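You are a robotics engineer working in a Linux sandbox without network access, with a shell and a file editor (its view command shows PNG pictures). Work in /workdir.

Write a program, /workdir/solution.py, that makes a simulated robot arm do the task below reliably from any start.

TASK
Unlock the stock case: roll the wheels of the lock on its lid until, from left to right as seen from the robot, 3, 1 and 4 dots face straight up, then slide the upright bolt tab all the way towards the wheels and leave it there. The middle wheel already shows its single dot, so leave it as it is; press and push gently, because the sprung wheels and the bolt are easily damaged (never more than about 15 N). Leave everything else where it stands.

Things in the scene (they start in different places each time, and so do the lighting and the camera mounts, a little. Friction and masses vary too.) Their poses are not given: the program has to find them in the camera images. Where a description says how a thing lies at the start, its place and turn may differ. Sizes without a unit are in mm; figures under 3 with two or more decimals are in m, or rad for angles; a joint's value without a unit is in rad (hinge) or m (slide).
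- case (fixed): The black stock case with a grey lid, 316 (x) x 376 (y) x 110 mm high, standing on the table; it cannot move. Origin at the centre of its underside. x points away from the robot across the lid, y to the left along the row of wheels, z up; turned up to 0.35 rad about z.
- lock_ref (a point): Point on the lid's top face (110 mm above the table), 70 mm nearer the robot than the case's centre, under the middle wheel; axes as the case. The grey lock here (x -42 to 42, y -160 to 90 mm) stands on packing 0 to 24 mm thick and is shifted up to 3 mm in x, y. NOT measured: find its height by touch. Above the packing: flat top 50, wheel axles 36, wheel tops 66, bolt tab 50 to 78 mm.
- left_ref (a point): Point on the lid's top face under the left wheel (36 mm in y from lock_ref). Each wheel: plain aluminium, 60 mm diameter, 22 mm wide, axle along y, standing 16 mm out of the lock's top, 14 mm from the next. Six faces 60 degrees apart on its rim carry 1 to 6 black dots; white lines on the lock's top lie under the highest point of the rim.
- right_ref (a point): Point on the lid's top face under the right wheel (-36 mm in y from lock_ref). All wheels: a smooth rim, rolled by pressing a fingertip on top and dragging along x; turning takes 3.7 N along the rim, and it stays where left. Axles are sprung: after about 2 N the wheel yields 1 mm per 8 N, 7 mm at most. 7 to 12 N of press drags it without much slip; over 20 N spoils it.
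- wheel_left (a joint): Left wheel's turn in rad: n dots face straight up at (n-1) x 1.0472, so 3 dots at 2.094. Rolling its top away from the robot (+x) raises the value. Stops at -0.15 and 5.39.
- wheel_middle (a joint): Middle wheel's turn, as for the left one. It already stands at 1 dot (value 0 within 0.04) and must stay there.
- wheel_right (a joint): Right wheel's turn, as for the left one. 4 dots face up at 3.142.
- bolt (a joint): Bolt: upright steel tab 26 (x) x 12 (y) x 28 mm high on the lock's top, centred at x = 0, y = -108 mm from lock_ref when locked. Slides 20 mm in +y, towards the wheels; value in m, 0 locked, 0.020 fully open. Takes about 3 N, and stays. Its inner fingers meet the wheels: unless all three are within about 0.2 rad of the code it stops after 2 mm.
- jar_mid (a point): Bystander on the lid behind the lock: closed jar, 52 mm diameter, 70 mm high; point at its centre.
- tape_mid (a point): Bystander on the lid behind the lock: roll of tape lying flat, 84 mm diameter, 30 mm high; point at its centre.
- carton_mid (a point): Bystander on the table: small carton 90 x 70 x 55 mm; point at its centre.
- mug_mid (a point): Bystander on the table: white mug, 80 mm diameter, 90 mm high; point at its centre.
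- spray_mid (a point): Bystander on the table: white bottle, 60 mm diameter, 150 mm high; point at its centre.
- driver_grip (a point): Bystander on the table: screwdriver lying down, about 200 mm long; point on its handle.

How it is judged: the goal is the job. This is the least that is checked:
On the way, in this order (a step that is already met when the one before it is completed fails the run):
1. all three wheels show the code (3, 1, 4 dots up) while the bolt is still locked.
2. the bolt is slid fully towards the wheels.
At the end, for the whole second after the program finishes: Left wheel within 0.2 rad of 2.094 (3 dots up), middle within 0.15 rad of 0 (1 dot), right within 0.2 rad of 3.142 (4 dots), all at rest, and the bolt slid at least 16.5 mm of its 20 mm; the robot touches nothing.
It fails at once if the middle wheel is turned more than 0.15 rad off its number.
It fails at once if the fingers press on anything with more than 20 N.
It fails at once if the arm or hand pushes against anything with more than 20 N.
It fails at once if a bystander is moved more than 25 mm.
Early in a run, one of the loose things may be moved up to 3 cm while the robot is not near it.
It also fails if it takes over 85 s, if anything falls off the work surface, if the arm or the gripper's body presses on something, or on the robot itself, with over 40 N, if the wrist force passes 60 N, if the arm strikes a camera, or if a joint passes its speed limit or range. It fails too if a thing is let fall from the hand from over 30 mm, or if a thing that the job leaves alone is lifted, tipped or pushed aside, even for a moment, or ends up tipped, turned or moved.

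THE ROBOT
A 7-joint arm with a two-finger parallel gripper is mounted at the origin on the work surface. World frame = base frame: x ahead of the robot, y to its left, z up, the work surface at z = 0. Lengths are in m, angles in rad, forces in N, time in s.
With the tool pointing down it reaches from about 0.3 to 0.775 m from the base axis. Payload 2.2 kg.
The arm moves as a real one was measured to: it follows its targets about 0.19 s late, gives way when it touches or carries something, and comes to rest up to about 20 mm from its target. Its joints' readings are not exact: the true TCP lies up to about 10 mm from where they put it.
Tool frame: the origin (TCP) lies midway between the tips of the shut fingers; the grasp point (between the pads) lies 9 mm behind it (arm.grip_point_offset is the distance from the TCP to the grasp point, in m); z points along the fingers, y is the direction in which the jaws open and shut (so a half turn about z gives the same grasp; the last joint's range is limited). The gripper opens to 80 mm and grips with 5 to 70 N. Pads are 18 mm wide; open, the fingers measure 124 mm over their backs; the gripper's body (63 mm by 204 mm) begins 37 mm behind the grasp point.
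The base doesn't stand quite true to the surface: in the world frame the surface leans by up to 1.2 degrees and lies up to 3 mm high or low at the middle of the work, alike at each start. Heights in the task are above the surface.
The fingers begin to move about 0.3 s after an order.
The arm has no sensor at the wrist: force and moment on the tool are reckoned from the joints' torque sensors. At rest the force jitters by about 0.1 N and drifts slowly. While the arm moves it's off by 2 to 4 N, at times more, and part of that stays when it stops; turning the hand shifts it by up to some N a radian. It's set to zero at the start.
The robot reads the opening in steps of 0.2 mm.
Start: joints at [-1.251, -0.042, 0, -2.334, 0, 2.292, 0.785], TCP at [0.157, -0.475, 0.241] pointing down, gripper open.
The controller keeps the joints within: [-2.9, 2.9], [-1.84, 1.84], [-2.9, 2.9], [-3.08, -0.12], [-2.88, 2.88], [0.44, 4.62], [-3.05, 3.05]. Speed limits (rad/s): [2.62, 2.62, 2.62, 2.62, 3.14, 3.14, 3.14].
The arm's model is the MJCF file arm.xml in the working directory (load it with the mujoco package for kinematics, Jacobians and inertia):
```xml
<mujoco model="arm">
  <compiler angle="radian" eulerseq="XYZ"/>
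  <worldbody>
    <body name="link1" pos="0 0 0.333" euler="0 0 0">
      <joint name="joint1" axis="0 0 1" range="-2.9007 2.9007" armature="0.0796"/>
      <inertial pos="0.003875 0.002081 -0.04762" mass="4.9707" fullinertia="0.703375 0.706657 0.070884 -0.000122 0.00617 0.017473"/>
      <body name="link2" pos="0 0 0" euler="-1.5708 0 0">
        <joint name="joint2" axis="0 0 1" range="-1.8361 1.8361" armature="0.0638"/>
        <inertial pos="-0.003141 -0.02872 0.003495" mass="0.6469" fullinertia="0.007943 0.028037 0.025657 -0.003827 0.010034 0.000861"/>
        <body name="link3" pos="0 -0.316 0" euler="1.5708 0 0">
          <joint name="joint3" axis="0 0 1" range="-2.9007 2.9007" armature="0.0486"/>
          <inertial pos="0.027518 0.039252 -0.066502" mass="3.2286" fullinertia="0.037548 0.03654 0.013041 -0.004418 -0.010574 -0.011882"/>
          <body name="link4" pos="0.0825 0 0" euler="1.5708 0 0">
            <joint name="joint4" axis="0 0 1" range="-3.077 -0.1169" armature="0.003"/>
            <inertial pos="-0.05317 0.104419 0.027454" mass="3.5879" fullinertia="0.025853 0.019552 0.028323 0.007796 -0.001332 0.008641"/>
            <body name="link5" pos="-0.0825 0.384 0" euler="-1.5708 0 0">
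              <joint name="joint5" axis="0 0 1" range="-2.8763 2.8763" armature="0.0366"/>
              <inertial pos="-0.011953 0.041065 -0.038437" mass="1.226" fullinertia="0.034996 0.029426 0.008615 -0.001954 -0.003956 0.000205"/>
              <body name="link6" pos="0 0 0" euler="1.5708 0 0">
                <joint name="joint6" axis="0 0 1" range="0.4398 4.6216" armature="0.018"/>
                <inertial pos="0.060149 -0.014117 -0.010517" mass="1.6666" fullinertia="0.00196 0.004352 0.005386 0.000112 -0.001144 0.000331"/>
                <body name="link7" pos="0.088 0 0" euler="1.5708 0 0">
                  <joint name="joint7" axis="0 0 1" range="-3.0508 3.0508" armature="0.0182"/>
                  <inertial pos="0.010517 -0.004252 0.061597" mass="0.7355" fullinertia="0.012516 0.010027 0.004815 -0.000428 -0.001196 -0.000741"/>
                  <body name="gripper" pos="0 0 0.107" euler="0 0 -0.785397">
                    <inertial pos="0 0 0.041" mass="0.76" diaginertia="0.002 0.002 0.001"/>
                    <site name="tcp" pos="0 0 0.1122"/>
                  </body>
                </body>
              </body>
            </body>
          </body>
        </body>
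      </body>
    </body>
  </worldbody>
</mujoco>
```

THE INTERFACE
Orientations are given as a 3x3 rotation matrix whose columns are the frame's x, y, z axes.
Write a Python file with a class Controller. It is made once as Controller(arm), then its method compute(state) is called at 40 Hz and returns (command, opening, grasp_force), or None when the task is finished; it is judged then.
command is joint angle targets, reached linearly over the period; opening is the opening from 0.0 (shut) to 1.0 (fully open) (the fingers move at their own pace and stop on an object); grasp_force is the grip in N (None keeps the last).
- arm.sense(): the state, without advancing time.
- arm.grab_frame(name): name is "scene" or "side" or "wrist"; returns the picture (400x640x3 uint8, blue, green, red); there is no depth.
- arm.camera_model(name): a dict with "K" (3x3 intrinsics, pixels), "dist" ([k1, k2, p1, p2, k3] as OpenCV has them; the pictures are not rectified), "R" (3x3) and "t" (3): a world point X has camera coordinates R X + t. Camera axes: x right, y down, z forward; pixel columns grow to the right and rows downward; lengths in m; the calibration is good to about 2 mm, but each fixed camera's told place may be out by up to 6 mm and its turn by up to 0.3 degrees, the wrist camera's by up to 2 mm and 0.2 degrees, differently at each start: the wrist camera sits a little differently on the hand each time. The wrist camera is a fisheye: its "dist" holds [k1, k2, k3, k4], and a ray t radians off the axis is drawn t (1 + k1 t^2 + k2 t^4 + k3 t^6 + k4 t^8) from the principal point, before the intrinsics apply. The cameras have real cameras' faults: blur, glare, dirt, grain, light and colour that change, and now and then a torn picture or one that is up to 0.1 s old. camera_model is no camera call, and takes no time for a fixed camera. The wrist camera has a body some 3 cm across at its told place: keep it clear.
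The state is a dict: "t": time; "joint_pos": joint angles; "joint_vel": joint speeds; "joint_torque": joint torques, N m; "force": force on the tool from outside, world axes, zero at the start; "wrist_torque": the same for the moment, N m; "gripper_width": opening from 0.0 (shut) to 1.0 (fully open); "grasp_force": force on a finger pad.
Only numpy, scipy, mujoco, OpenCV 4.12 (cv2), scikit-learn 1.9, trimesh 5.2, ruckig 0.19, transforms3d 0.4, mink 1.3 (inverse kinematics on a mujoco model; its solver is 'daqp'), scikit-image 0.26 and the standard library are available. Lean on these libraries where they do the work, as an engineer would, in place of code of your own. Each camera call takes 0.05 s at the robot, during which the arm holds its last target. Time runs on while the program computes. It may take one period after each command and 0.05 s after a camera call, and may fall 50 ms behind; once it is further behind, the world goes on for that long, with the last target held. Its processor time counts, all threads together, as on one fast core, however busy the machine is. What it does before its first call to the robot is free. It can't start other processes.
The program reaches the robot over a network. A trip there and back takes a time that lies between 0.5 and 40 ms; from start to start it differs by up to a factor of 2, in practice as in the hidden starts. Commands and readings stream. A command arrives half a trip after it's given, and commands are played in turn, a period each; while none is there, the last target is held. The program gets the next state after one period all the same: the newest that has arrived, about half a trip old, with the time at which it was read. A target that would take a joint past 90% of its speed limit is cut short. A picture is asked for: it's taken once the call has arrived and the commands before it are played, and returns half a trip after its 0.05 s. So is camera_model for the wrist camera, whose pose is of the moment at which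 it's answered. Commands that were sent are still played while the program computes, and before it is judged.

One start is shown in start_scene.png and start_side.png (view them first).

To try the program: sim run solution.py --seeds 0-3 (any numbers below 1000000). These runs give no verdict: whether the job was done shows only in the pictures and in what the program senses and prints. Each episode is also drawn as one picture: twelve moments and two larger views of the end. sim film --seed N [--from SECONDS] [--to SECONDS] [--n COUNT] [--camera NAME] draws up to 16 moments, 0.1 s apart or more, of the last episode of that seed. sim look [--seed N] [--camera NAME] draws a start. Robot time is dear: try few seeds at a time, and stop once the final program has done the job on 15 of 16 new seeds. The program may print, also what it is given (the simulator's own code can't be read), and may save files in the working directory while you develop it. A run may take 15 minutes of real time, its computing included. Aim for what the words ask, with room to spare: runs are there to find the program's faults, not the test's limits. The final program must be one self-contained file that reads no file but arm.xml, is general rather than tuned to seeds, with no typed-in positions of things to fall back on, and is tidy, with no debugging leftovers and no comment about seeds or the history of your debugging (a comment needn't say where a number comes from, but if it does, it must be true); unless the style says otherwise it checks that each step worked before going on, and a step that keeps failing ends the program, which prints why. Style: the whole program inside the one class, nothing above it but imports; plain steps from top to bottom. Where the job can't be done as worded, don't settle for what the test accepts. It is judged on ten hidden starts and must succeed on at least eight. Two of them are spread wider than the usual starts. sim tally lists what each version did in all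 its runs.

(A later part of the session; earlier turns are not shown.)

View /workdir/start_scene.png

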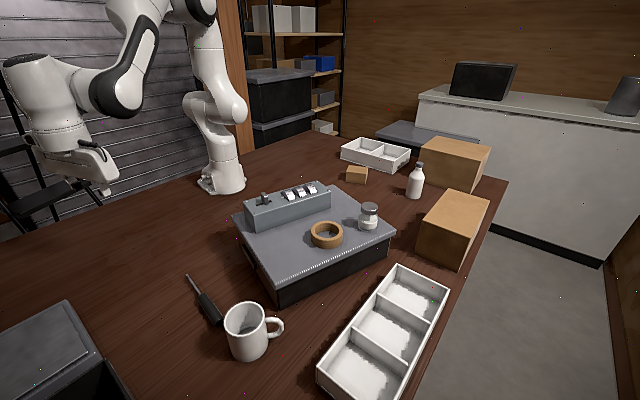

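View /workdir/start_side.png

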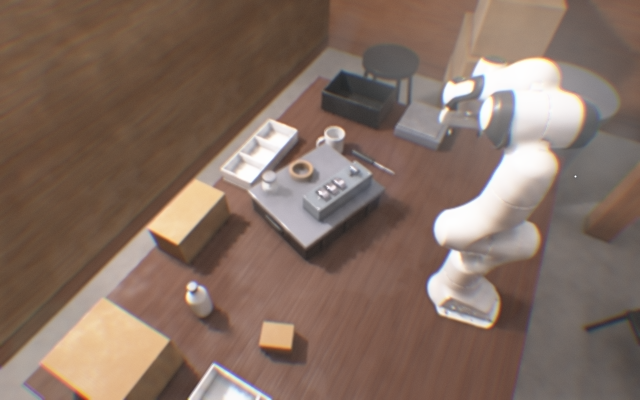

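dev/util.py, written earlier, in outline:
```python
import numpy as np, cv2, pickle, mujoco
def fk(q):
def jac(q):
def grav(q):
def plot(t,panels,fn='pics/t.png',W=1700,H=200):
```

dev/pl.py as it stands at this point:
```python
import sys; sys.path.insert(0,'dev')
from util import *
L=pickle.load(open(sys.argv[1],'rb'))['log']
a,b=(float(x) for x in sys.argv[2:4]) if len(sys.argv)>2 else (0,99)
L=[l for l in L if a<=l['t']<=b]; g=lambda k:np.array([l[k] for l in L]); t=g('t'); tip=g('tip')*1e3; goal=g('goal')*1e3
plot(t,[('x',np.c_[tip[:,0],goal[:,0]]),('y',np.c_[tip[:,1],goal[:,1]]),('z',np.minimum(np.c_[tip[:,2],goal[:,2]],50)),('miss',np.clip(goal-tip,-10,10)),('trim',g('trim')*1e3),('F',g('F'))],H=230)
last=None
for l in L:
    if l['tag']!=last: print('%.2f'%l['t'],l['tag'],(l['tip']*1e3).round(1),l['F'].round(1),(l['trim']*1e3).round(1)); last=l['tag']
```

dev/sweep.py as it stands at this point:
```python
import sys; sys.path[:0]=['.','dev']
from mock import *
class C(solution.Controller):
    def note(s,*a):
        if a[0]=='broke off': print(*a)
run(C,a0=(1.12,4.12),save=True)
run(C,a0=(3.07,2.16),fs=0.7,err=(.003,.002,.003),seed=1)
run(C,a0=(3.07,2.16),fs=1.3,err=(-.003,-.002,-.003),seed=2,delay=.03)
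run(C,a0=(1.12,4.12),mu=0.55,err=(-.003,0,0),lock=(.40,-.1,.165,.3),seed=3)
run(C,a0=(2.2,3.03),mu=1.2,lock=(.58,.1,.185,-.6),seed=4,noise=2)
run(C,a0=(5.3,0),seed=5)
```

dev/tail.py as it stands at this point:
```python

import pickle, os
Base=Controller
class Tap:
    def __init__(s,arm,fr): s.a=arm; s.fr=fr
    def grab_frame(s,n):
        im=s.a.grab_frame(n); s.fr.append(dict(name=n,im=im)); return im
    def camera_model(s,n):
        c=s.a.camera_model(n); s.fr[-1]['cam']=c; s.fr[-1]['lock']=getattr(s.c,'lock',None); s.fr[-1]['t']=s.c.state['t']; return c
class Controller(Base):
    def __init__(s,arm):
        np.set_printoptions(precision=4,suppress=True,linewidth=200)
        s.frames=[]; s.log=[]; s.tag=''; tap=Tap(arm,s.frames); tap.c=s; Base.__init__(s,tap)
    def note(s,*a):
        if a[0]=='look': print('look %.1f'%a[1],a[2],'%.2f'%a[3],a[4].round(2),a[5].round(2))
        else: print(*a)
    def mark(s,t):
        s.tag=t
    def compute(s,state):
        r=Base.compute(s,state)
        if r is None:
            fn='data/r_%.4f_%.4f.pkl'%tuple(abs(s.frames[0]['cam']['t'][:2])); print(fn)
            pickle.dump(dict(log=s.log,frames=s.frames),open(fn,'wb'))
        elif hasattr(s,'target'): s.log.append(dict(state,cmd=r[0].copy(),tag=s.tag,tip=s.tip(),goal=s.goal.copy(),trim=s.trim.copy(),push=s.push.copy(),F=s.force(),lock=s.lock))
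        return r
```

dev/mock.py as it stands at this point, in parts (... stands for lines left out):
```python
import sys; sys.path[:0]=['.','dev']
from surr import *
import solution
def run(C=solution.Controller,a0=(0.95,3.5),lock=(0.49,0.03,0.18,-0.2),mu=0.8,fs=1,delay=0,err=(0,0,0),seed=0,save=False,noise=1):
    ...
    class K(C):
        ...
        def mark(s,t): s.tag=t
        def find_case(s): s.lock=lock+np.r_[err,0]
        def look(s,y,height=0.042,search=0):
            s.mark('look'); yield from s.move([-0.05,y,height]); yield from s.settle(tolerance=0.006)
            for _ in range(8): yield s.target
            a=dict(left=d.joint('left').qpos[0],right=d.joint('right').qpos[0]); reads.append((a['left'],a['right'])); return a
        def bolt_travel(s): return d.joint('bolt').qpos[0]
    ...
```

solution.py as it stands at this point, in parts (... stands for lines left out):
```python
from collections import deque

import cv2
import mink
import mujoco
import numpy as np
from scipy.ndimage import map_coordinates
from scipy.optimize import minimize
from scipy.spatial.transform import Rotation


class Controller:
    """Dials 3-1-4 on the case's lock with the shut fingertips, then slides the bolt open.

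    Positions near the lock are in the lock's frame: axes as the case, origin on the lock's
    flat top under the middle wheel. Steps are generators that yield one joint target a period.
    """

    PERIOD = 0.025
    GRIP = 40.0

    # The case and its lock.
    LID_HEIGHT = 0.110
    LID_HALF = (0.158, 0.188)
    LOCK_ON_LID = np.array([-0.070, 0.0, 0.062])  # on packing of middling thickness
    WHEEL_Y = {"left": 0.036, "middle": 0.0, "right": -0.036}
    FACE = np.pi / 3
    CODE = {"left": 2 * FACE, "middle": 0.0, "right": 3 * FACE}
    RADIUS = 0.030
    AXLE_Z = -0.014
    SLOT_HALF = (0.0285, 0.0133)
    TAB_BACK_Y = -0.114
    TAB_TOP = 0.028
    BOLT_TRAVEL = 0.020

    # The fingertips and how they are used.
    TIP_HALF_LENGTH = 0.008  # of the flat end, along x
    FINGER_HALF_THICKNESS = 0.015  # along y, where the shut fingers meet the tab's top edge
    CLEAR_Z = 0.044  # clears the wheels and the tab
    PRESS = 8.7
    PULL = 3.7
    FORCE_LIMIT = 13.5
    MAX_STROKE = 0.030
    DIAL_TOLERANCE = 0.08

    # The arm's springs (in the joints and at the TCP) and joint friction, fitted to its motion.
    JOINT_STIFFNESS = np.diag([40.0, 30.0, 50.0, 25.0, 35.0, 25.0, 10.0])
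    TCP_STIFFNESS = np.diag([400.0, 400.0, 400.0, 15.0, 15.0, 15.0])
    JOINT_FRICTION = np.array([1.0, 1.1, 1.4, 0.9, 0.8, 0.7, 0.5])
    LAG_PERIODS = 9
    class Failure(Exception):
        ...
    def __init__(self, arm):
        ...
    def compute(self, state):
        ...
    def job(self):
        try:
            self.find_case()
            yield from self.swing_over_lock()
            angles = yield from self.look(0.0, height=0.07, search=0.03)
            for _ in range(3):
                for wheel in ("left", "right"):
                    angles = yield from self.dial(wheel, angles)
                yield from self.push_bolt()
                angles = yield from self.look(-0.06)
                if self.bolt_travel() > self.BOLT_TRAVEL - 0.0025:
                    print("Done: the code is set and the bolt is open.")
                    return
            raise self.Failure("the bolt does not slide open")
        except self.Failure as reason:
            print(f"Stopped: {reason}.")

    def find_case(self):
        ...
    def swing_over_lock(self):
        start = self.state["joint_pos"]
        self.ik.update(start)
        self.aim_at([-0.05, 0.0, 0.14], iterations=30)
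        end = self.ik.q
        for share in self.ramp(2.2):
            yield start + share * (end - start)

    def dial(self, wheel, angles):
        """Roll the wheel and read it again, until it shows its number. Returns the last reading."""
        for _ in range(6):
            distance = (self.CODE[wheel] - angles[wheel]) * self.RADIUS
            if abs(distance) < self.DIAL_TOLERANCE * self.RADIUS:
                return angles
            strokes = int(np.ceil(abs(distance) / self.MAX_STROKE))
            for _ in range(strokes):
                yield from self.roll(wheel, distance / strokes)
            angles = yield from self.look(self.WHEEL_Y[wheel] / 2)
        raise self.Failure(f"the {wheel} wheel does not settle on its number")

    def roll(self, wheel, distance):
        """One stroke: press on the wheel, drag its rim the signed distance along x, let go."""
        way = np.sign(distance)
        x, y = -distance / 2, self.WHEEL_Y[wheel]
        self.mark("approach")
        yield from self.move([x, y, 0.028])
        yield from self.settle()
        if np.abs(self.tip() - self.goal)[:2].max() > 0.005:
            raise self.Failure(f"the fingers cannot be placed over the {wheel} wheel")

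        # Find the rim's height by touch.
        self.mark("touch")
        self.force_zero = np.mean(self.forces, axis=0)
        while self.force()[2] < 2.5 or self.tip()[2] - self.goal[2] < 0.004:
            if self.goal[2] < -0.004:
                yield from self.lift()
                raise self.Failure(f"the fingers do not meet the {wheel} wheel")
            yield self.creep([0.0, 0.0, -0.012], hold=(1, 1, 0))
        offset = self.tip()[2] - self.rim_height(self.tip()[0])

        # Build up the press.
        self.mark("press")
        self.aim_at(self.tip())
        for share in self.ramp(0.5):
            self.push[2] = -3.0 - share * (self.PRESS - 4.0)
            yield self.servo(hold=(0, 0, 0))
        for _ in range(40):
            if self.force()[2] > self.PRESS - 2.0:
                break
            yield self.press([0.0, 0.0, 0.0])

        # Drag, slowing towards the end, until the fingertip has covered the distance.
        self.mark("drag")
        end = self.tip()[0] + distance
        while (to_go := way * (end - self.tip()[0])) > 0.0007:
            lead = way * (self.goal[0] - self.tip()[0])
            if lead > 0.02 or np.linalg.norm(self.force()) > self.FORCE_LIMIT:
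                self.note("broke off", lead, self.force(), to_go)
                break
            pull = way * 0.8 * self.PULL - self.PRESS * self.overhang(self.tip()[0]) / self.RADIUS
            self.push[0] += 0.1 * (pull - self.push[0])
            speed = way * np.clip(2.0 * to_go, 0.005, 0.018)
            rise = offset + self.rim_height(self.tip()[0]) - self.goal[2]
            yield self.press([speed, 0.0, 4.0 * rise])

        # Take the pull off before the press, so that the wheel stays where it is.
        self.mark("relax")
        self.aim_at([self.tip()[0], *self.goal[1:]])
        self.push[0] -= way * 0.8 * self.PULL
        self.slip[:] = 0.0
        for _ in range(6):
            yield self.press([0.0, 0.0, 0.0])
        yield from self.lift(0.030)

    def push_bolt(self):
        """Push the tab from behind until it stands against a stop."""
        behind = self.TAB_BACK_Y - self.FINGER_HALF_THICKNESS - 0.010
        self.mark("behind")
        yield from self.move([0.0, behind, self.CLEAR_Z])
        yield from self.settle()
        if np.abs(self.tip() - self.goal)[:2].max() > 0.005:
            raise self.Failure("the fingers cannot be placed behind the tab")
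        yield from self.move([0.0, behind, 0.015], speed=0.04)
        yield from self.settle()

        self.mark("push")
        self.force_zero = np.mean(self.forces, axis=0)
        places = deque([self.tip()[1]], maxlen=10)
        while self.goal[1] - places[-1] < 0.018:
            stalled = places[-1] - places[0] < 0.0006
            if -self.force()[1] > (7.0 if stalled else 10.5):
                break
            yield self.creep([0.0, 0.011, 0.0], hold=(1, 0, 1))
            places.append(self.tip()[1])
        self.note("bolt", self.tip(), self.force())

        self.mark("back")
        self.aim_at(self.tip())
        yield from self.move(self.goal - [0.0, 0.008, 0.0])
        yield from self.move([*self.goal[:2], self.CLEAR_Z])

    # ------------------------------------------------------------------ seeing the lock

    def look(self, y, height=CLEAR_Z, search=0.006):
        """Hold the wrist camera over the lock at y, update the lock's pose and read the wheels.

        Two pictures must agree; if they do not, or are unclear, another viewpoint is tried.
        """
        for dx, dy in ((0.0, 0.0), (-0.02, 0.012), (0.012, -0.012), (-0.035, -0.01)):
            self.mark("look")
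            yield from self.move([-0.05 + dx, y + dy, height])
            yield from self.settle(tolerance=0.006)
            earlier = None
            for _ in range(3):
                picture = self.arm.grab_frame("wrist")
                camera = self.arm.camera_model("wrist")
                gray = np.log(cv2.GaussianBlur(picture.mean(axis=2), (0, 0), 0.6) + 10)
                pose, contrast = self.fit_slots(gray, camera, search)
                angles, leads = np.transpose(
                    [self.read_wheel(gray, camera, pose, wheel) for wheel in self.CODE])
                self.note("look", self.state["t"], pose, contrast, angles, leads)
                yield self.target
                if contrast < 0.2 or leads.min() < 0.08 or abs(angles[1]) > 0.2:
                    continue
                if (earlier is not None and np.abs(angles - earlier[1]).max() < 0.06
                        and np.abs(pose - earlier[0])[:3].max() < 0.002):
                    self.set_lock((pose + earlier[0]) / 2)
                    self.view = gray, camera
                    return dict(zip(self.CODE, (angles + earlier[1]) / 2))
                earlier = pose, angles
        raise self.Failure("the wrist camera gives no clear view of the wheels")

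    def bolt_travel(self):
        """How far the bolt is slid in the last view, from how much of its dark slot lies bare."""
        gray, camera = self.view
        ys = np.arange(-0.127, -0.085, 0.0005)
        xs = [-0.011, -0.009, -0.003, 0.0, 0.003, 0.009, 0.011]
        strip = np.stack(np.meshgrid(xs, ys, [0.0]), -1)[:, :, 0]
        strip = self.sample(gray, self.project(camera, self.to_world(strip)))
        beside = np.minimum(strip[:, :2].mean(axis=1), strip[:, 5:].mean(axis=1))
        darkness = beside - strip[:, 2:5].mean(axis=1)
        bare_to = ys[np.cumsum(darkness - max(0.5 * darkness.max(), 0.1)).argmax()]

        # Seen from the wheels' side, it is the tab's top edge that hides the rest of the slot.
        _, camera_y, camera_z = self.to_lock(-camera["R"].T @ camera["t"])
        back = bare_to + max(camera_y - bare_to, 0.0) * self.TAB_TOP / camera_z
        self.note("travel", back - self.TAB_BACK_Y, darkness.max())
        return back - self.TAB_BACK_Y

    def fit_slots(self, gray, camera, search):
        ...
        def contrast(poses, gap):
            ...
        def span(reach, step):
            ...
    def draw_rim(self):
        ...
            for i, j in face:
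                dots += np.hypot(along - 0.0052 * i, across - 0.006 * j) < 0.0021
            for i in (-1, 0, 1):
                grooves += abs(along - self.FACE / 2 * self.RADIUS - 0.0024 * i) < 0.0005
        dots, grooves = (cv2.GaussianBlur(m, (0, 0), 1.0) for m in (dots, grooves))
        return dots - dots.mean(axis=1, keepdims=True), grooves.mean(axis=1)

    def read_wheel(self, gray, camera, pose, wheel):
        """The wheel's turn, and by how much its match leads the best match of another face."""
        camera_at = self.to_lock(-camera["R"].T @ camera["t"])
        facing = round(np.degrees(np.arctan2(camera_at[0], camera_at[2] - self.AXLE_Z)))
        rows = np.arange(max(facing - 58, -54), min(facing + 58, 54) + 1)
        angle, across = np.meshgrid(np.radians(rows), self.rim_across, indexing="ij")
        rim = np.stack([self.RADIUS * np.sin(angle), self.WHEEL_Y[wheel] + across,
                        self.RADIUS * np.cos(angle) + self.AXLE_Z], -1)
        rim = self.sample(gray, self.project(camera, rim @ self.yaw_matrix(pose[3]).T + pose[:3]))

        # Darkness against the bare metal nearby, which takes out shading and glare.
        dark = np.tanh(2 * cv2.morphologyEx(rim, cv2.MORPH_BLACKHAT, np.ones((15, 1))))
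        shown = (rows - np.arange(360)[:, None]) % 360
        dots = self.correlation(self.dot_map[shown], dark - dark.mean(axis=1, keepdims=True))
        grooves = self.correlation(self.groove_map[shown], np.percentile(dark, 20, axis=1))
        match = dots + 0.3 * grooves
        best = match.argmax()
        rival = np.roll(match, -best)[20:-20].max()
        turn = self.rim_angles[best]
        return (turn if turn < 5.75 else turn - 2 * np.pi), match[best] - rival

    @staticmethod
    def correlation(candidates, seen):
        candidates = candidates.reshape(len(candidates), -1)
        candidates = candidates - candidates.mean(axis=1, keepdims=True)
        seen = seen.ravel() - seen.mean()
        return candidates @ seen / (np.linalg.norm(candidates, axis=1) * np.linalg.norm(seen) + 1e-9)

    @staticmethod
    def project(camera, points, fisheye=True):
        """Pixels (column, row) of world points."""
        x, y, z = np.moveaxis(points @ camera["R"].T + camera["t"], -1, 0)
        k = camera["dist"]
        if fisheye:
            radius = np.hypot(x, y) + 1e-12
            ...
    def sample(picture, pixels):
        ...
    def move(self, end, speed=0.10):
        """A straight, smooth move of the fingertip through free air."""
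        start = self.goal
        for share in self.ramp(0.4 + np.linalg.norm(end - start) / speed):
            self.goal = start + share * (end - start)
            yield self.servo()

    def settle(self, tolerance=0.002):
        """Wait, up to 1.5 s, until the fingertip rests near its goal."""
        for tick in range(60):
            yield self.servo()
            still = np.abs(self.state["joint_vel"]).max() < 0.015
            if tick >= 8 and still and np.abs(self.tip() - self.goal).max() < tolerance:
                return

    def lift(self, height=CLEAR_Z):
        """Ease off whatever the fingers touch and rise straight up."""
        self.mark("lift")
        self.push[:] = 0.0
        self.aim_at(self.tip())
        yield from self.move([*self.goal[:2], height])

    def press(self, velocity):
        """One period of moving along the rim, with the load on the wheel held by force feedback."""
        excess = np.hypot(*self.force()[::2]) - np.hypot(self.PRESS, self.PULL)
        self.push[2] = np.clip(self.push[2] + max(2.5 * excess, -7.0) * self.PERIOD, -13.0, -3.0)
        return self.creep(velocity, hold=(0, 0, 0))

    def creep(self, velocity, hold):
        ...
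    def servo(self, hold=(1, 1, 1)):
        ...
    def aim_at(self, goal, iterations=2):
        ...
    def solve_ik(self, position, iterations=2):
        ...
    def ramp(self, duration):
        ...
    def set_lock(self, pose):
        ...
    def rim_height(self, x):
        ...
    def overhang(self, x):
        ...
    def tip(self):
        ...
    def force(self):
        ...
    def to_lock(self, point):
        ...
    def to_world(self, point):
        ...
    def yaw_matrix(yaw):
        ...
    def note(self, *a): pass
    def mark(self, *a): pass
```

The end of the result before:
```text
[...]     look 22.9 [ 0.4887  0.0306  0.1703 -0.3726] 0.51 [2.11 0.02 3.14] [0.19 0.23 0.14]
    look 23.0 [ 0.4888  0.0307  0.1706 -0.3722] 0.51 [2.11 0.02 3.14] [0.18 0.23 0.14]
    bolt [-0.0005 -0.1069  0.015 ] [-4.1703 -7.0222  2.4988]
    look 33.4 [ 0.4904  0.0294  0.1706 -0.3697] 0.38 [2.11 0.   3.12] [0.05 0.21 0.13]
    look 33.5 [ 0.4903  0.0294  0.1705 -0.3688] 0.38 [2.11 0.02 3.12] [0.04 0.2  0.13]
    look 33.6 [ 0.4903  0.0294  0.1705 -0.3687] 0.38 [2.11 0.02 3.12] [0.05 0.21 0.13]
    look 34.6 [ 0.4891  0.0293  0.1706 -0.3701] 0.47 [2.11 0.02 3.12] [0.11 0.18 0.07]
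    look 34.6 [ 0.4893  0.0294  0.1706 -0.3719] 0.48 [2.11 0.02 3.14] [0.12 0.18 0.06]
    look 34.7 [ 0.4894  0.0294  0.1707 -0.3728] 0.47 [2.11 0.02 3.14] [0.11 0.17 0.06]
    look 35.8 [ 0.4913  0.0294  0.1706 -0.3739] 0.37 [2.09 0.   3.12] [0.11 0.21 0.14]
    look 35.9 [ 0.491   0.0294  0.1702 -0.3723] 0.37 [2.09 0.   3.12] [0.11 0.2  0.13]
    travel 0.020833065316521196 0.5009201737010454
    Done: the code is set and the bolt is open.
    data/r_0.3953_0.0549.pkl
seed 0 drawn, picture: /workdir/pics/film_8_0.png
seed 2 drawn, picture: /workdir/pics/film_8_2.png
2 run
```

```bash
cd /workdir; cat > dev/rims.py <<'E'
import sys; sys.path[:0]=['.','dev']
from util import *
import solution
c=solution.Controller(None); rows=[]
for a in sys.argv[1:]:
    fn,idx=a.split(':'); W=[f for f in pickle.load(open(fn,'rb'))['frames'] if f['name']=='wrist']
    for i in idx.split(','):
        f=W[int(i)]; c.lock=f['lock']; g=np.log(cv2.GaussianBlur(f['im'].mean(axis=2),(0,0),0.6)+10)
        p,s=c.fit_slots(g,f['cam'],0.03 if int(i)<2 else 0.006); c.lock=p
        A,Y=np.meshgrid(np.linspace(1.0,-1.0,300),np.arange(.05,-.05,-.0002),indexing='ij')
        rim=cv2.remap(f['im'],project(f['cam'],c.to_world(np.stack([.03*np.sin(A),Y,.03*np.cos(A)-.014],-1))).astype(np.float32),None,cv2.INTER_CUBIC)
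        for y in (70,250,430):
            for dx in (-30,0,30): cv2.line(rim,(y+dx,0),(y+dx,8),(0,0,255))
        u,v=project(f['cam'],c.to_world(np.array([0,-.03,0]))).astype(int)
        rows.append(np.hstack([cv2.resize(f['im'][v-50:v+50,u-150:u+150],None,fx=3,fy=3,interpolation=cv2.INTER_CUBIC),rim]))
cv2.imwrite('pics/t2.png',np.vstack(rows))
E
python dev/rims.py data/r_0.3617_0.0814.pkl:4,7,9 data/r_0.3953_0.0549.pkl:6,9; python dev/pl.py data/r_0.3953_0.0549.pkl
```

View /workdir/pics/t2.png

View /workdir/pics/t.png

```text
2.39 look [-40.8   1.8 133.3] [0.1 0.4 0.4] [-0.2 -0.1  0.2]
4.20 approach [-52.2  -0.   70. ] [ 0.8 -0.8  1.9] [ 1.3 -0.5  6.1]
5.65 touch [ 9.8 37.2 27.2] [0. 0. 0.] [3.9 1.5 5.8]
7.12 press [ 7.9 36.2 14.9] [-0.1 -0.7  2.9] [ 1.4 -0.5  5.8]
7.67 drag [ 7.7 36.1 14.2] [-0.1 -0.5  6.7] [ 1.4 -0.5  5.8]
9.10 relax [-7.4 35.7 14. ] [ 5.6 -0.9  7.1] [ 1.4 -0.5  5.8]
9.25 lift [-7.9 35.5 14.1] [ 3.7 -1.2  6.7] [ 1.4 -0.5  5.8]
9.80 look [-6.4 36.3 22.5] [ 0.7 -0.1 -0.7] [ 0.4 -1.   6.7]
11.17 approach [-52.3  15.6  44.7] [ 2.4 -1.2 -1. ] [-2.7 -2.5  5.9]
12.49 touch [ -7.2 -34.9  27.8] [0. 0. 0.] [3.4 0.4 5.5]
14.17 press [ -7.4 -35.9  14.7] [-0.7  0.3  2.6] [ 1.7 -1.7  5.5]
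14.97 drag [ -7.7 -36.   13.9] [0.8 1.3 6.8] [ 1.7 -1.7  5.5]
16.09 relax [  7.  -35.5  14.4] [-5.9  0.8  9.7] [ 1.7 -1.7  5.5]
16.24 lift [  7.6 -35.4  14.4] [-4.2  1.   8.9] [ 1.7 -1.7  5.5]
16.79 approach [  9.3 -34.8  22.5] [-0.5 -0.8 -1.4] [ 0.8 -2.1  6.4]
17.62 touch [ -7.6 -36.1  29.2] [0. 0. 0.] [-1.3 -1.5  6.4]
18.24 press [ -8.5 -36.4  25.3] [-0.2  0.9  2.7] [ 0.3 -0.7  6.4]
19.74 drag [-10.7 -37.3  14. ] [-2.2  1.2  6. ] [ 0.3 -0.7  6.4]
20.99 relax [  3.8 -36.8  14.7] [-5.   0.3  7.4] [ 0.3 -0.7  6.4]
21.14 lift [  4.4 -36.8  14.5] [-3.6  2.   7.4] [ 0.3 -0.7  6.4]
21.69 look [  6.5 -36.   23.5] [-0.2 -0.2  1.4] [-1.1 -1.3  5.9]
23.12 behind [-53.8 -19.   43.7] [-0.6  0.5  2.1] [-3.1 -2.8  5.7]
26.43 push [   0.1 -139.    14.8] [0. 0. 0.] [ 1.6 -2.   4.8]
30.85 back [  -0.5 -106.9   15. ] [-4.2 -7.   2.5] [ 6.6 -2.   5.2]
32.02 look [   1.  -115.5   38.8] [-1.   1.2 -0.6] [-0.9 -0.8  7.1]
```

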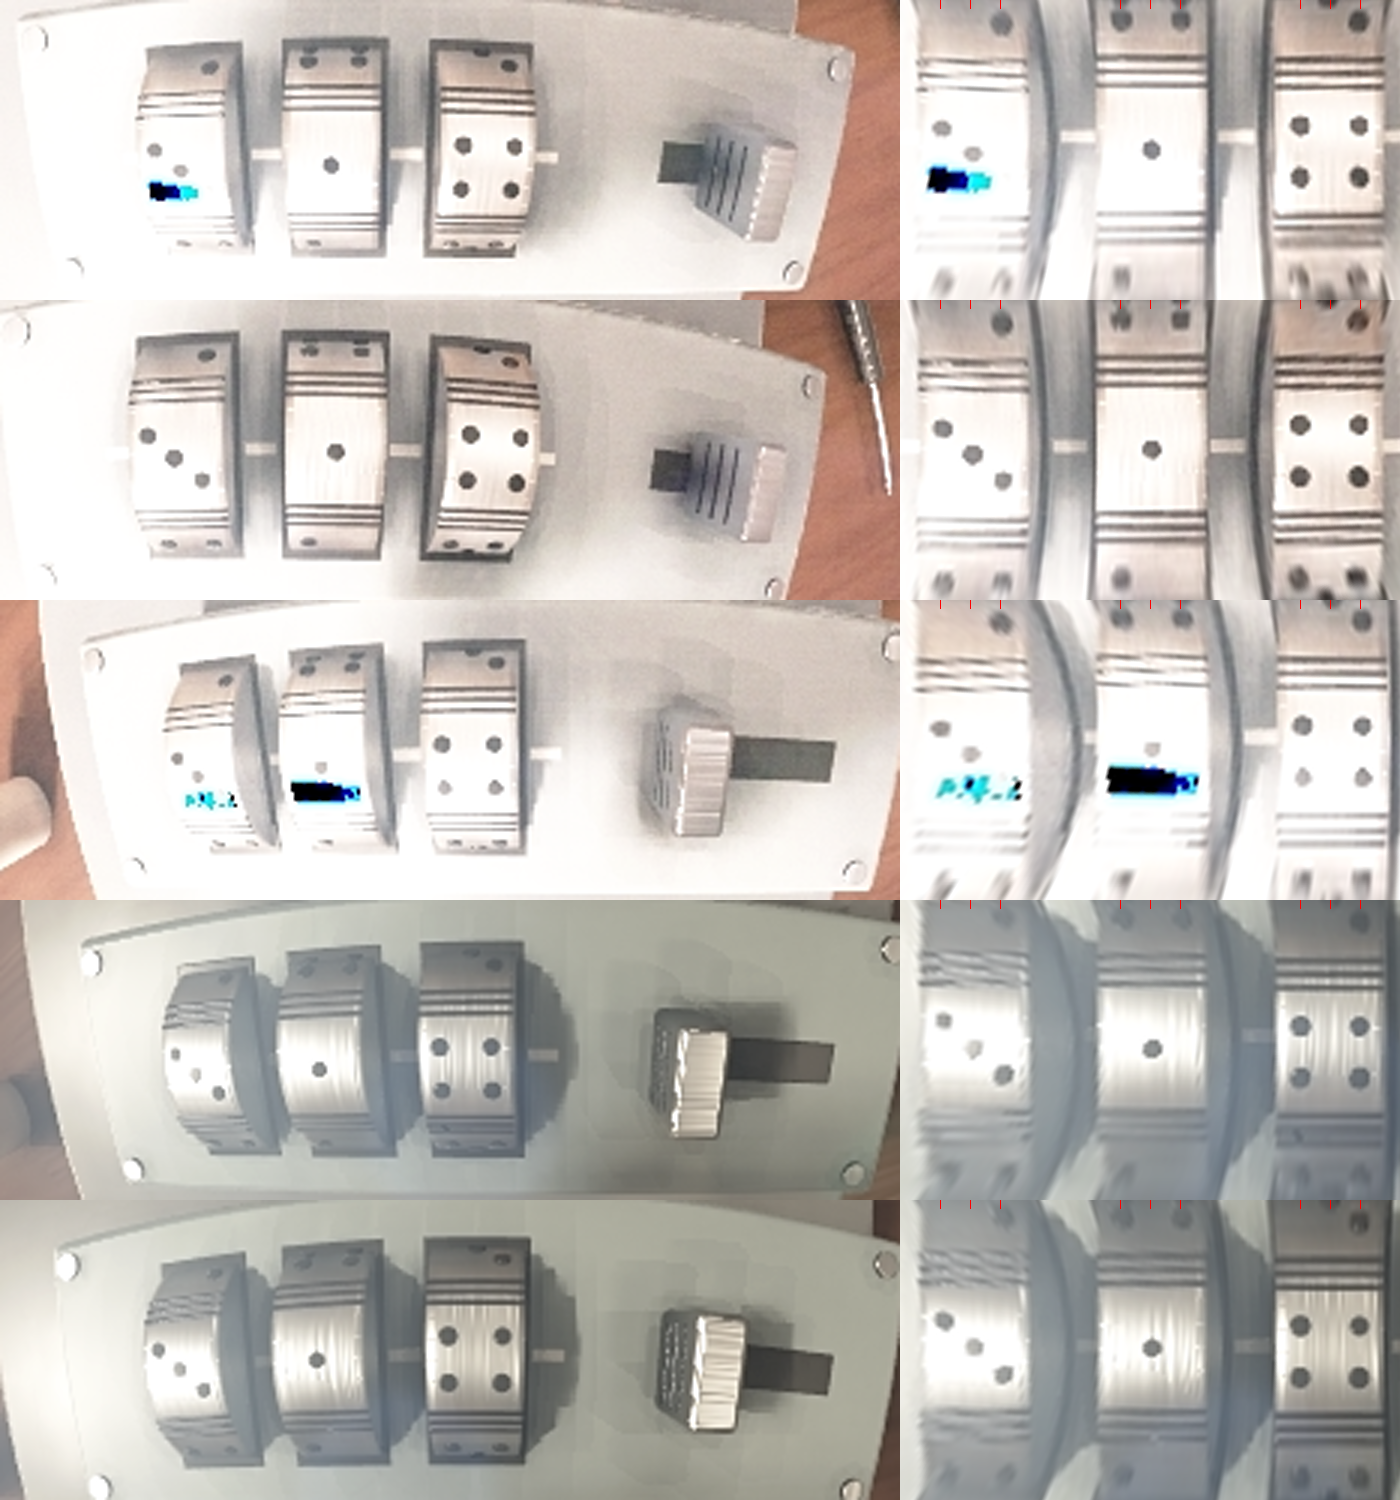

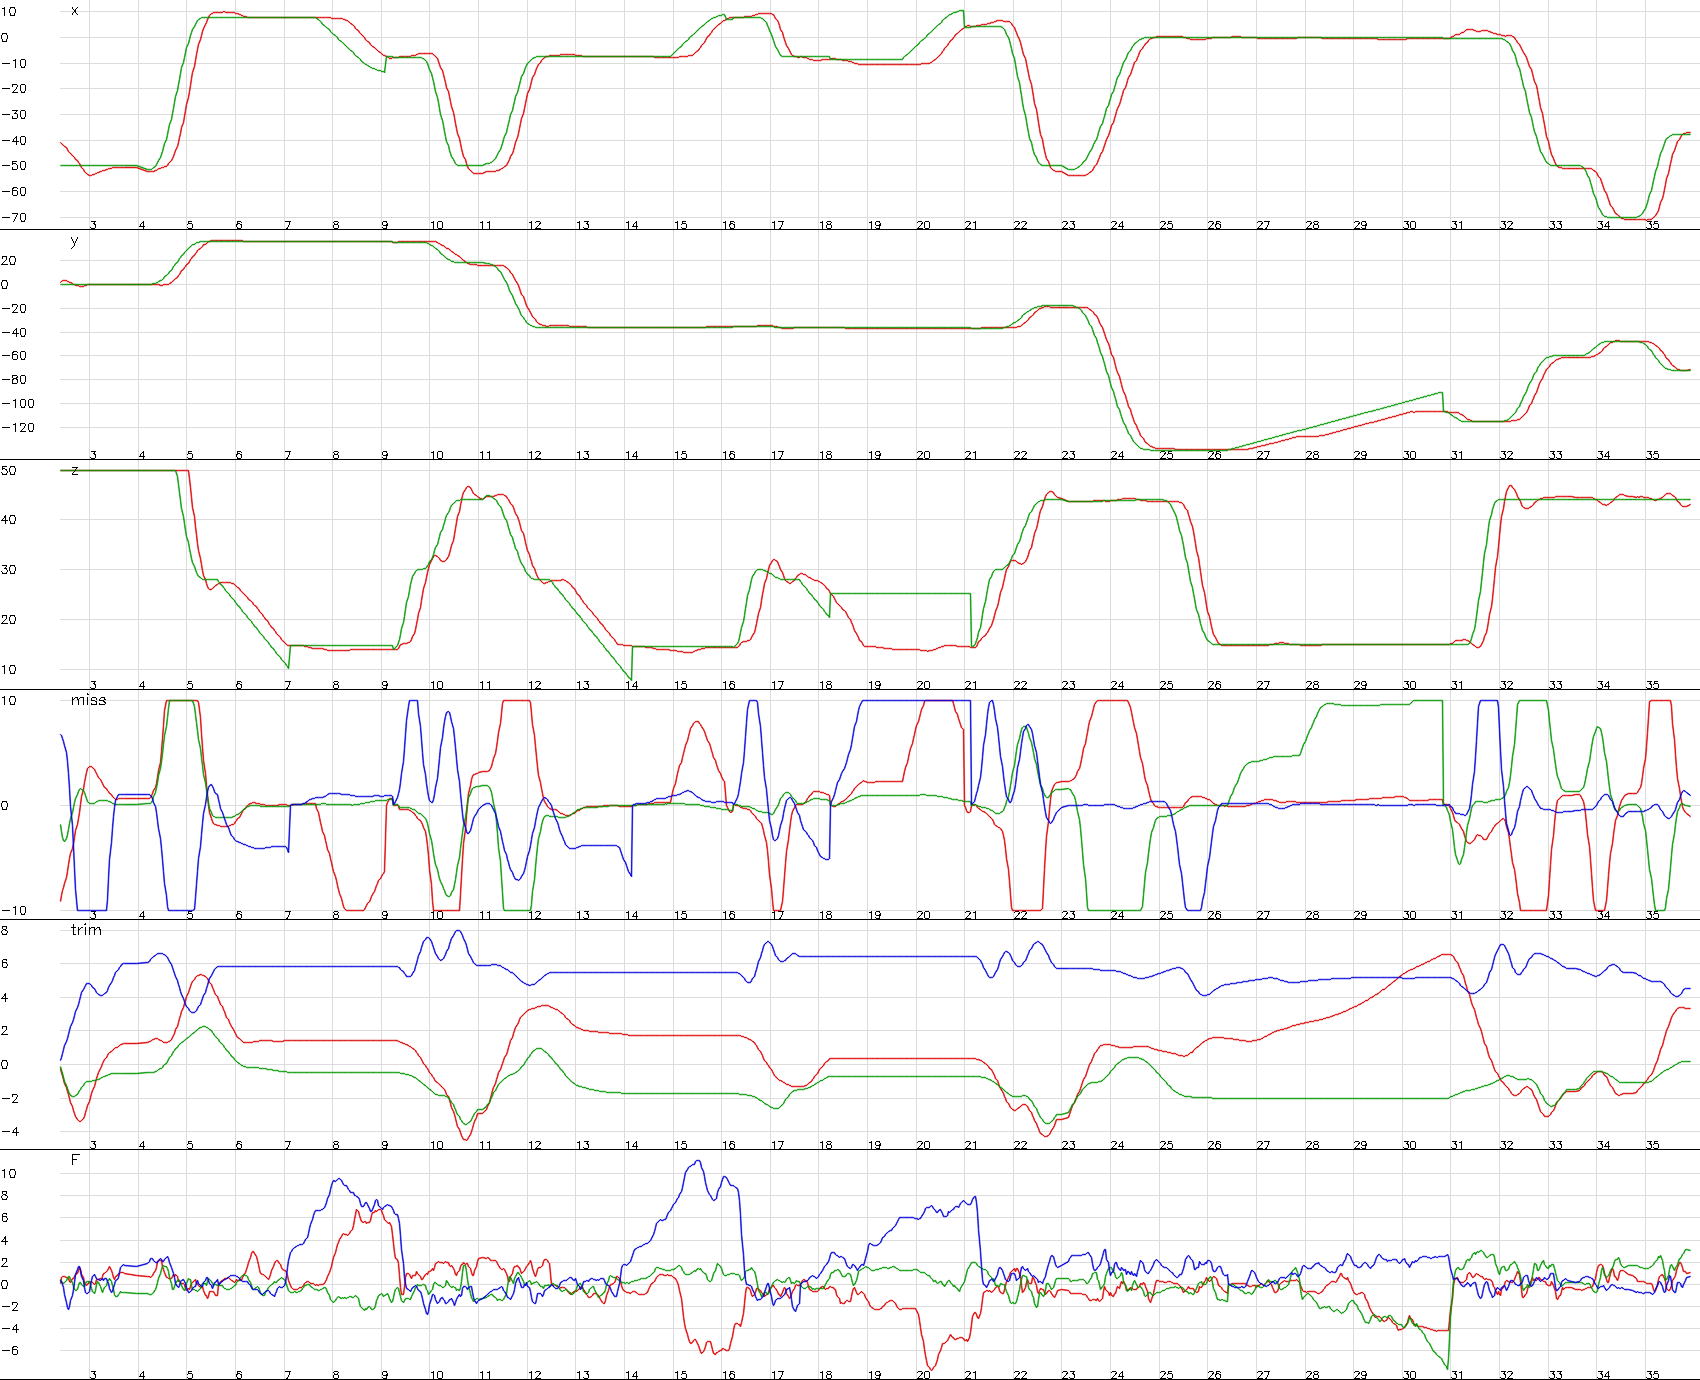

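```bash
cd /workdir; cat > dev/cache.py <<'E'
import sys,glob,os; sys.path[:0]=['.','dev']
from util import *
import solution
c=solution.Controller(None); out=[]
for fn in sorted(glob.glob('data/r_*.pkl')):
    W=[f for f in pickle.load(open(fn,'rb'))['frames'] if f['name']=='wrist']
    for i,f in enumerate(W):
        c.lock=f['lock']; g=np.log(cv2.GaussianBlur(f['im'].mean(axis=2),(0,0),0.6)+10)
        p,s=c.fit_slots(g,f['cam'],0.03 if i<2 else 0.006); out.append(dict(f,pose=p,fn=fn,i=i))
pickle.dump(out,open('data/cache.pkl','wb')); print(len(out))
E
python dev/cache.py; cat > dev/rd.py <<'E'
import sys; sys.path[:0]=['.','dev']
from util import *
import solution
from scipy.ndimage import maximum_filter1d, gaussian_filter1d
c=solution.Controller(None); D=pickle.load(open('data/cache.pkl','rb'))
def read(f,wheel,gain=2,sun=False,norm=0,span=58,lim=54,gw=0.3):
    cam=f['cam']; c.lock=f['pose']; im=f['im'].astype(np.float32); g=np.log(cv2.GaussianBlur(im.mean(axis=2),(0,0),0.6)+10)
    at=c.to_lock(-cam['R'].T@cam['t']); facing=round(np.degrees(np.arctan2(at[0],at[2]+.014)))
    rows=np.arange(max(facing-span,-lim),min(facing+span,lim)+1); A,Y=np.meshgrid(np.radians(rows),c.rim_across,indexing='ij')
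    px=c.project(cam,c.to_world(np.stack([.03*np.sin(A),c.WHEEL_Y[wheel]+Y,.03*np.cos(A)-.014],-1))); rim=c.sample(g,px)
    bh=cv2.morphologyEx(rim,cv2.MORPH_BLACKHAT,np.ones((15,1)))
    keep=np.ones(len(rows),bool)
    if sun: keep=~maximum_filter1d((c.sample(im[...,0]-im[...,2],px)>90).any(1),9)
    if norm: bh=bh/(gaussian_filter1d(maximum_filter1d(bh.max(1)*keep,31),5)[:,None]+norm)
    dark=np.tanh(gain*bh)[keep]; shown=(rows[keep]-np.arange(360)[:,None])%360
    m=c.correlation(c.dot_map[shown],dark-dark.mean(1,keepdims=True))+gw*c.correlation(c.groove_map[shown],np.percentile(dark,20,axis=1))
    b=m.argmax(); return b,m[b]-np.roll(m,-b)[20:-20].max(),m[b]
if __name__=='__main__':
  f=[d for d in D if '3617' in d['fn'] and d['i']==9][0]; u,v=project(f['cam'],f['pose'][:3]+[-.008,0,.016]).astype(int); print(f['im'][v-1:v+2,u-16:u+16:2].reshape(3,-1))
  for kw in [{},dict(sun=1),dict(sun=1,gain=4),dict(sun=1,gain=7),dict(sun=1,norm=.1,gain=1.5),dict(sun=1,norm=.05,gain=1),dict(sun=1,norm=.1,gain=1.5,lim=57,span=65),dict(sun=1,norm=.1,gain=1.5,lim=50,span=55)]:
    R=np.array([[read(f,w,**kw) for w in c.CODE] for f in D]); print(kw,np.percentile(R[...,1],[0,3,10,50]),np.percentile(R[...,2],[0,10,50]),sorted(set((R[...,0]//10).ravel().astype(int).tolist())))
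E
OMP_NUM_THREADS=1 python dev/rd.py
```

```text
41
[[255 255 255   0   0   0   0   0   0   0   0   0   0   0   0   4   0   0  10   0   0   9   0   0   8   0   0  56   0   0 143   2   0 255 229  91  36   0   0 255 255 253 195 197 202 194 195 199]
 [255 255 255 255 255 255   0   0   0   3   0   0   0   0   0   0   0   0   0   0   0   0   0   0  15   0   0  73   0   0 174   6   0 137  10   0  47   0   0 255 255 251 200 202 208 197 198 202]
 [255 255 255 255 255 255   0   0   0  20   0   0   8   0   0   4   0   0   4   0   0   9   0   0  40   0   0  83   0   0 255 225 140 112   6   0 247 203  90 255 255 247 213 215 219 200 201 205]]
{} [0.0047 0.0582 0.1097 0.1964] [0.2987 0.7685 1.0052] [0, 5, 11, 12, 14, 15, 17, 18, 35]
{'sun': 1} [0.0562 0.0704 0.1213 0.1965] [0.679  0.8235 1.0052] [0, 5, 11, 12, 14, 15, 17, 18]
{'sun': 1, 'gain': 4} [0.0684 0.0991 0.1314 0.1973] [0.6847 0.8002 1.0056] [0, 5, 11, 12, 14, 15, 17, 18]
{'sun': 1, 'gain': 7} [0.0842 0.1121 0.1364 0.1913] [0.6098 0.7578 0.9599] [0, 5, 11, 12, 14, 15, 17, 18]
{'sun': 1, 'norm': 0.1, 'gain': 1.5} [0.0937 0.1347 0.1485 0.2161] [0.6533 0.7664 1.0159] [0, 5, 11, 12, 14, 15, 17, 18]
{'sun': 1, 'norm': 0.05, 'gain': 1} [0.0933 0.135  0.1518 0.2165] [0.6474 0.7663 1.0115] [0, 5, 11, 12, 14, 15, 17, 18]
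{'sun': 1, 'norm': 0.1, 'gain': 1.5, 'lim': 57, 'span': 65} [0.0322 0.0357 0.11   0.1614] [0.5444 0.654  0.9163] [0, 5, 11, 12, 14, 15, 17, 18]
{'sun': 1, 'norm': 0.1, 'gain': 1.5, 'lim': 50, 'span': 55} [0.1094 0.1352 0.1548 0.2192] [0.679  0.7873 1.0345] [0, 5, 11, 12, 14, 15, 17, 18]
```

```bash
cd /workdir; python - <<'E'
s=open('solution.py').read()
def rep(a,b):
    global s
    assert s.count(a)==1,a; s=s.replace(a,b)
def between(a,b,new):
    global s
    i=s.index(a); j=s.index(b,i); s=s[:i]+new+s[j:]
rep('import map_coordinates','import gaussian_filter1d, map_coordinates, maximum_filter1d')
between('            angles = yield from self.look(0.0, height','        except self.Failure','''            yield from self.look(0.0, "middle", height=0.07, search=0.03)
            for _ in range(3):
                yield from self.dial("left")
                yield from self.dial("right")
                yield from self.push_bolt()
                yield from self.look(-0.055)
                if self.bolt_travel() > self.BOLT_TRAVEL - 0.0025:
                    print("Done: the code is set and the bolt is open.")
                    return
                if self.state["t"] > self.LAST_RETRY_TIME:
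                    break
            raise self.Failure("the bolt does not slide open")
''')
rep("    GRIP = 40.0\n","    GRIP = 40.0\n    LAST_RETRY_TIME = 62.0\n")
between('    def dial(self','    def roll(self','''    def dial(self, wheel):
        """Read the wheel and roll it, in turns, until it shows its number."""
        for tries_left in reversed(range(7)):
            turn = self.CODE[wheel] - (yield from self.look(self.WHEEL_Y[wheel], wheel))
            if abs(turn) < self.DIAL_TOLERANCE:
                return
            if not tries_left:
                raise self.Failure(f"the {wheel} wheel does not settle on its number")
            strokes = int(np.ceil(abs(turn) * self.RADIUS / self.MAX_STROKE))
            for _ in range(strokes):
                yield from self.roll(wheel, turn * self.RADIUS / strokes)

''')
between('        yield from self.move([x, y, 0.028])','        # Build up the press','''        yield from self.place([x, y, self.HOVER_Z], f"over the {wheel} wheel")

        # Find the rim's height by touch. What the force reads on the way down is its zero.
        self.mark("touch")
        heights, readings = [], []
        while True:
            yield self.creep([0.0, 0.0, -0.012], hold=(1, 1, 0))
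            heights.append(self.tip()[2])
            readings.append(self.state["force"])
            stalled = heights[-7:][0] - heights[-1] < 0.0005
            if heights[-1] < heights[0] - 0.004 and self.force()[2] > (1.5 if stalled else 6.0):
                break
            if self.goal[2] < 0.0 or self.goal[2] < heights[-1] - 0.016:
                yield from self.lift()
                raise self.Failure(f"the fingers do not find the top of the {wheel} wheel")
        self.force_zero = np.mean(np.compress(heights > heights[-1] + 0.001, readings, 0), axis=0)
        offset = self.tip()[2] - self.rim_height(self.tip()[0])
        self.note("offset", round(offset, 4))

''')
rep("    PRESS = 8.7\n","    HOVER_Z = 0.028  # clears the wheels\n    PRESS = 8.7\n")
rep("        yield from self.lift(0.030)\n","        yield from self.lift()\n")
rep("def lift(self, height=CLEAR_Z):","def lift(self):")
rep('''"""Ease off whatever the fingers touch and rise straight up."""''','''"""Ease off a wheel and rise straight up."""''')
rep("[*self.goal[:2], height])","[*self.goal[:2], self.HOVER_Z + 0.002])")
between('        yield from self.move([0.0, behind, self.CLEAR_Z])','        places = deque','''        yield from self.place([0.0, behind, self.CLEAR_Z], "above the lock's end")
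        yield from self.place([0.0, behind, 0.015], "behind the tab", speed=0.04)

        self.mark("push")
''')
rep("hold=(1, 0, 1))","hold=(0, 0, 0))")
rep('''    def settle(self''','''    def place(self, end, where, speed=0.10):
        """Move, check that the fingertip has arrived, and zero the force there."""
        yield from self.move(end, speed)
        yield from self.settle()
        if np.abs(self.tip() - self.goal).max() > 0.005:
            raise self.Failure(f"the fingers cannot be placed {where}")
        self.force_zero = np.mean(self.forces, axis=0)

    def settle(self''')
between('    def look(self','    def bolt_travel','''    def look(self, y, wheel=None, height=CLEAR_Z, search=0.006):
        """Hold the wrist camera over the lock at y, update the lock's pose and read a wheel's turn.

        Two pictures must agree; if they do not, or are unclear, another viewpoint is tried.
        """
        for dx, dy in ((0.0, 0.0), (-0.025, -0.018), (0.012, 0.015), (-0.03, 0.02), (0.01, -0.03)):
            self.mark("look")
            yield from self.move([-0.055 + dx, y + dy, height])
            yield from self.settle(tolerance=0.006)
            clear = []
            for _ in range(3):
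                picture = self.arm.grab_frame("wrist").astype(np.float32)
                camera = self.arm.camera_model("wrist")
                gray = np.log(cv2.GaussianBlur(picture.mean(axis=2), (0, 0), 0.6) + 10)
                pose, contrast = self.fit_slots(gray, camera, search)
                turn = self.read_wheel(picture, gray, camera, pose, wheel) if wheel else 0.0
                self.note("look", self.state["t"], pose, contrast, wheel, turn)
                yield self.target
                # A middle wheel off its dot would mean that the fit is out by a whole wheel.
                if contrast < 0.2 or turn is None or (wheel == "middle" and abs(turn) > 0.2):
                    continue
                for other_pose, other_turn in clear:
                    if np.abs(pose - other_pose)[:3].max() < 0.002 and abs(turn - other_turn) < 0.06:
                        self.set_lock((pose + other_pose) / 2)
                        self.view = gray, camera
                        return (turn + other_turn) / 2
                clear.append((pose, turn))
        raise self.Failure("the wrist camera gives no clear view of the wheels")

''')
rep("np.arange(-0.127, -0.085, 0.0005)","np.arange(-0.127, -0.095, 0.0005)")
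between('    def read_wheel','    @staticmethod\n    def correlation','''    def read_wheel(self, picture, gray, camera, pose, wheel):
        """The turn at which the rim's markings match the picture, or None if that is in doubt."""
        camera_x, _, camera_z = self.to_lock(-camera["R"].T @ camera["t"])
        facing = round(np.degrees(np.arctan2(camera_x, camera_z - self.AXLE_Z)))
        degrees = np.arange(max(facing - 55, -51), min(facing + 55, 51) + 1)
        angle, across = np.meshgrid(np.radians(degrees), self.rim_across, indexing="ij")
        rim = np.stack([self.RADIUS * np.sin(angle), self.WHEEL_Y[wheel] + across,
                        self.RADIUS * np.cos(angle) + self.AXLE_Z], -1)
        pixels = self.project(camera, rim @ self.yaw_matrix(pose[3]).T + pose[:3])

        # The hottest highlights come out black with a blue fringe: leave those rows out.
        blueness = self.sample(picture[..., 0] - picture[..., 2], pixels)
        usable = maximum_filter1d(blueness.max(axis=1), 9) < np.median(blueness) + 90
        if usable.mean() < 0.6:
            return None

        # Darkness against the bare metal nearby, scaled by the local contrast to offset glare.
        dark = cv2.morphologyEx(self.sample(gray, pixels), cv2.MORPH_BLACKHAT, np.ones((15, 1)))
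        local = gaussian_filter1d(maximum_filter1d(dark.max(axis=1) * usable, 31), 5)
        dark = np.tanh(1.5 * dark / (local[:, None] + 0.1))[usable]

        shown = (degrees[usable] - np.arange(360)[:, None]) % 360
        dots = self.correlation(self.dot_map[shown], dark - dark.mean(axis=1, keepdims=True))
        grooves = self.correlation(self.groove_map[shown], np.percentile(dark, 20, axis=1))
        match = dots + 0.3 * grooves
        best = match.argmax()
        rival = np.roll(match, -best)[20:-20].max()
        self.note("match", match[best], match[best] - rival)
        if match[best] < 0.5 or match[best] - rival < 0.08:
            return None
        turn = self.rim_angles[best]
        return turn if turn < 5.75 else turn - 2 * np.pi

''')
open('solution.py','w').write(s)
t=open('dev/tail.py').read()
t=t.replace("""a[4].round(2),a[5].round(2))""","""a[4],a[5] and round(a[5],2),'m %.2f lead %.2f'%s.mm)
        elif a[0]=='match': s.mm=a[1:]""").replace("s.frames=[];","s.mm=(0,0); s.frames=[];")
open('dev/tail.py','w').write(t)
m=open('dev/mock.py').read()
m=m.replace("def look(s,y,height=0.042","def look(s,y,wheel=None,height=0.044").replace("reads.append((a['left'],a['right'])); return a","reads.append(a.get(wheel,0)); return a.get(wheel)")
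open('dev/mock.py','w').write(m)
E
export OMP_NUM_THREADS=1; python dev/sweep.py; python - <<'E'
import sys; sys.path[:0]=['.','dev']
from util import *
import solution
c=solution.Controller(None)
for f in pickle.load(open('data/cache.pkl','rb'))[::2]:
    c.lock=f['pose']; p=f['im'].astype(np.float32); g=np.log(cv2.GaussianBlur(p.mean(axis=2),(0,0),0.6)+10); c.view=g,f['cam']
    print(f['fn'],f['i'],'camy %.0f'%(1e3*c.to_lock(-f['cam']['R'].T@f['cam']['t'])[1]),'travel %.1f'%(1e3*c.bolt_travel()),[(lambda v:v and round(float(v),2))(c.read_wheel(p,g,f['cam'],f['pose'],w)) for w in c.CODE])
E
```

```text
Done: the code is set and the bolt is open.
t 33.0 {'touch': 3.5, 'press': 7.0, 'drag': 11.7, 'relax': 9.2, 'lift': 9.6, 'push': 7.4, 'back': 8.0} [0.0, 1.12, 2.12, 4.12, 3.12, 0.0]
Done: the code is set and the bolt is open.
t 32.9 {'touch': 4.3, 'press': 7.3, 'drag': 11.0, 'relax': 9.2, 'lift': 9.1, 'push': 7.0, 'back': 7.6} [0.0, 3.07, 2.11, 2.16, 3.19, 0.0]
Done: the code is set and the bolt is open.
t 40.7 {'touch': 4.0, 'press': 7.0, 'drag': 12.8, 'relax': 9.8, 'lift': 9.9, 'push': 7.0, 'back': 7.9} [0.0, 3.07, 1.99, 2.1, 2.16, 3.18, 0.0]
Done: the code is set and the bolt is open.
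t 31.0 {'touch': 4.1, 'press': 6.8, 'drag': 13.0, 'relax': 9.1, 'lift': 9.7, 'push': 7.3, 'back': 8.0} [0.0, 1.12, 2.1, 4.12, 3.11, 0.0]
Done: the code is set and the bolt is open.
t 29.1 {'touch': 3.1, 'press': 7.0, 'drag': 10.7, 'relax': 9.9, 'lift': 9.4, 'push': 7.2, 'back': 7.8} [0.0, 2.2, 2.11, 3.03, 3.15, 0.0]
Done: the code is set and the bolt is open.
t 73.0 {'touch': 3.8, 'press': 7.0, 'drag': 11.5, 'relax': 9.4, 'lift': 9.3, 'push': 7.3, 'back': 7.9} [0.0, 5.3, 2.12, 0.0, 3.23, 3.17, 0.0]
data/r_0.3617_0.0814.pkl 0 camy 13 travel 13.3 [0.99, np.float64(0.0), 2.01]
data/r_0.3617_0.0814.pkl 2 camy 23 travel 17.8 [2.06, np.float64(0.0), 2.01]
data/r_0.3617_0.0814.pkl 4 camy -12 travel 10.9 [2.06, np.float64(0.0), 3.12]
data/r_0.3617_0.0814.pkl 6 camy -12 travel 11.0 [2.08, np.float64(0.0), 3.12]
data/r_0.3617_0.0814.pkl 8 camy 2 travel 13.9 [2.06, np.float64(0.0), 3.14]
data/r_0.3617_0.0814.pkl 10 camy -54 travel 20.2 [2.06, np.float64(0.0), 3.12]
data/r_0.3876_0.0990.pkl 1 camy 10 travel 11.6 [2.46, 0.02, 2.09]
data/r_0.3876_0.0990.pkl 3 camy 46 travel 23.8 [2.46, 0.02, 2.11]
data/r_0.3876_0.0990.pkl 5 camy 44 travel 23.3 [2.01, 0.02, 2.11]
data/r_0.3876_0.0990.pkl 7 camy 45 travel 23.3 [2.11, 0.02, 2.09]
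data/r_0.3876_0.0990.pkl 9 camy -34 travel 6.7 [2.11, 0.02, 2.11]
data/r_0.3876_0.0990.pkl 11 camy -28 travel 8.0 [2.13, 0.02, 3.18]
data/r_0.3876_0.0990.pkl 13 camy -57 travel 2.0 [2.13, 0.02, 3.18]
data/r_0.3876_0.0990.pkl 15 camy -51 travel 21.2 [2.13, 0.02, 3.18]
data/r_0.3953_0.0549.pkl 1 camy 12 travel 11.3 [2.62, 0.02, 2.13]
data/r_0.3953_0.0549.pkl 3 camy 23 travel 18.0 [2.11, 0.02, 2.13]
data/r_0.3953_0.0549.pkl 5 camy -12 travel 11.0 [2.11, 0.02, 3.14]
data/r_0.3953_0.0549.pkl 7 camy -54 travel 21.2 [2.11, 0.02, 3.12]
data/r_0.3953_0.0549.pkl 9 camy -40 travel 21.3 [2.11, 0.02, 3.12]
data/r_0.3953_0.0549.pkl 11 camy -40 travel 21.3 [2.11, 0.02, 3.14]
data/r_0.3953_0.0549.pkl 13 camy -65 travel 20.8 [2.09, np.float64(0.0), 3.12]
```

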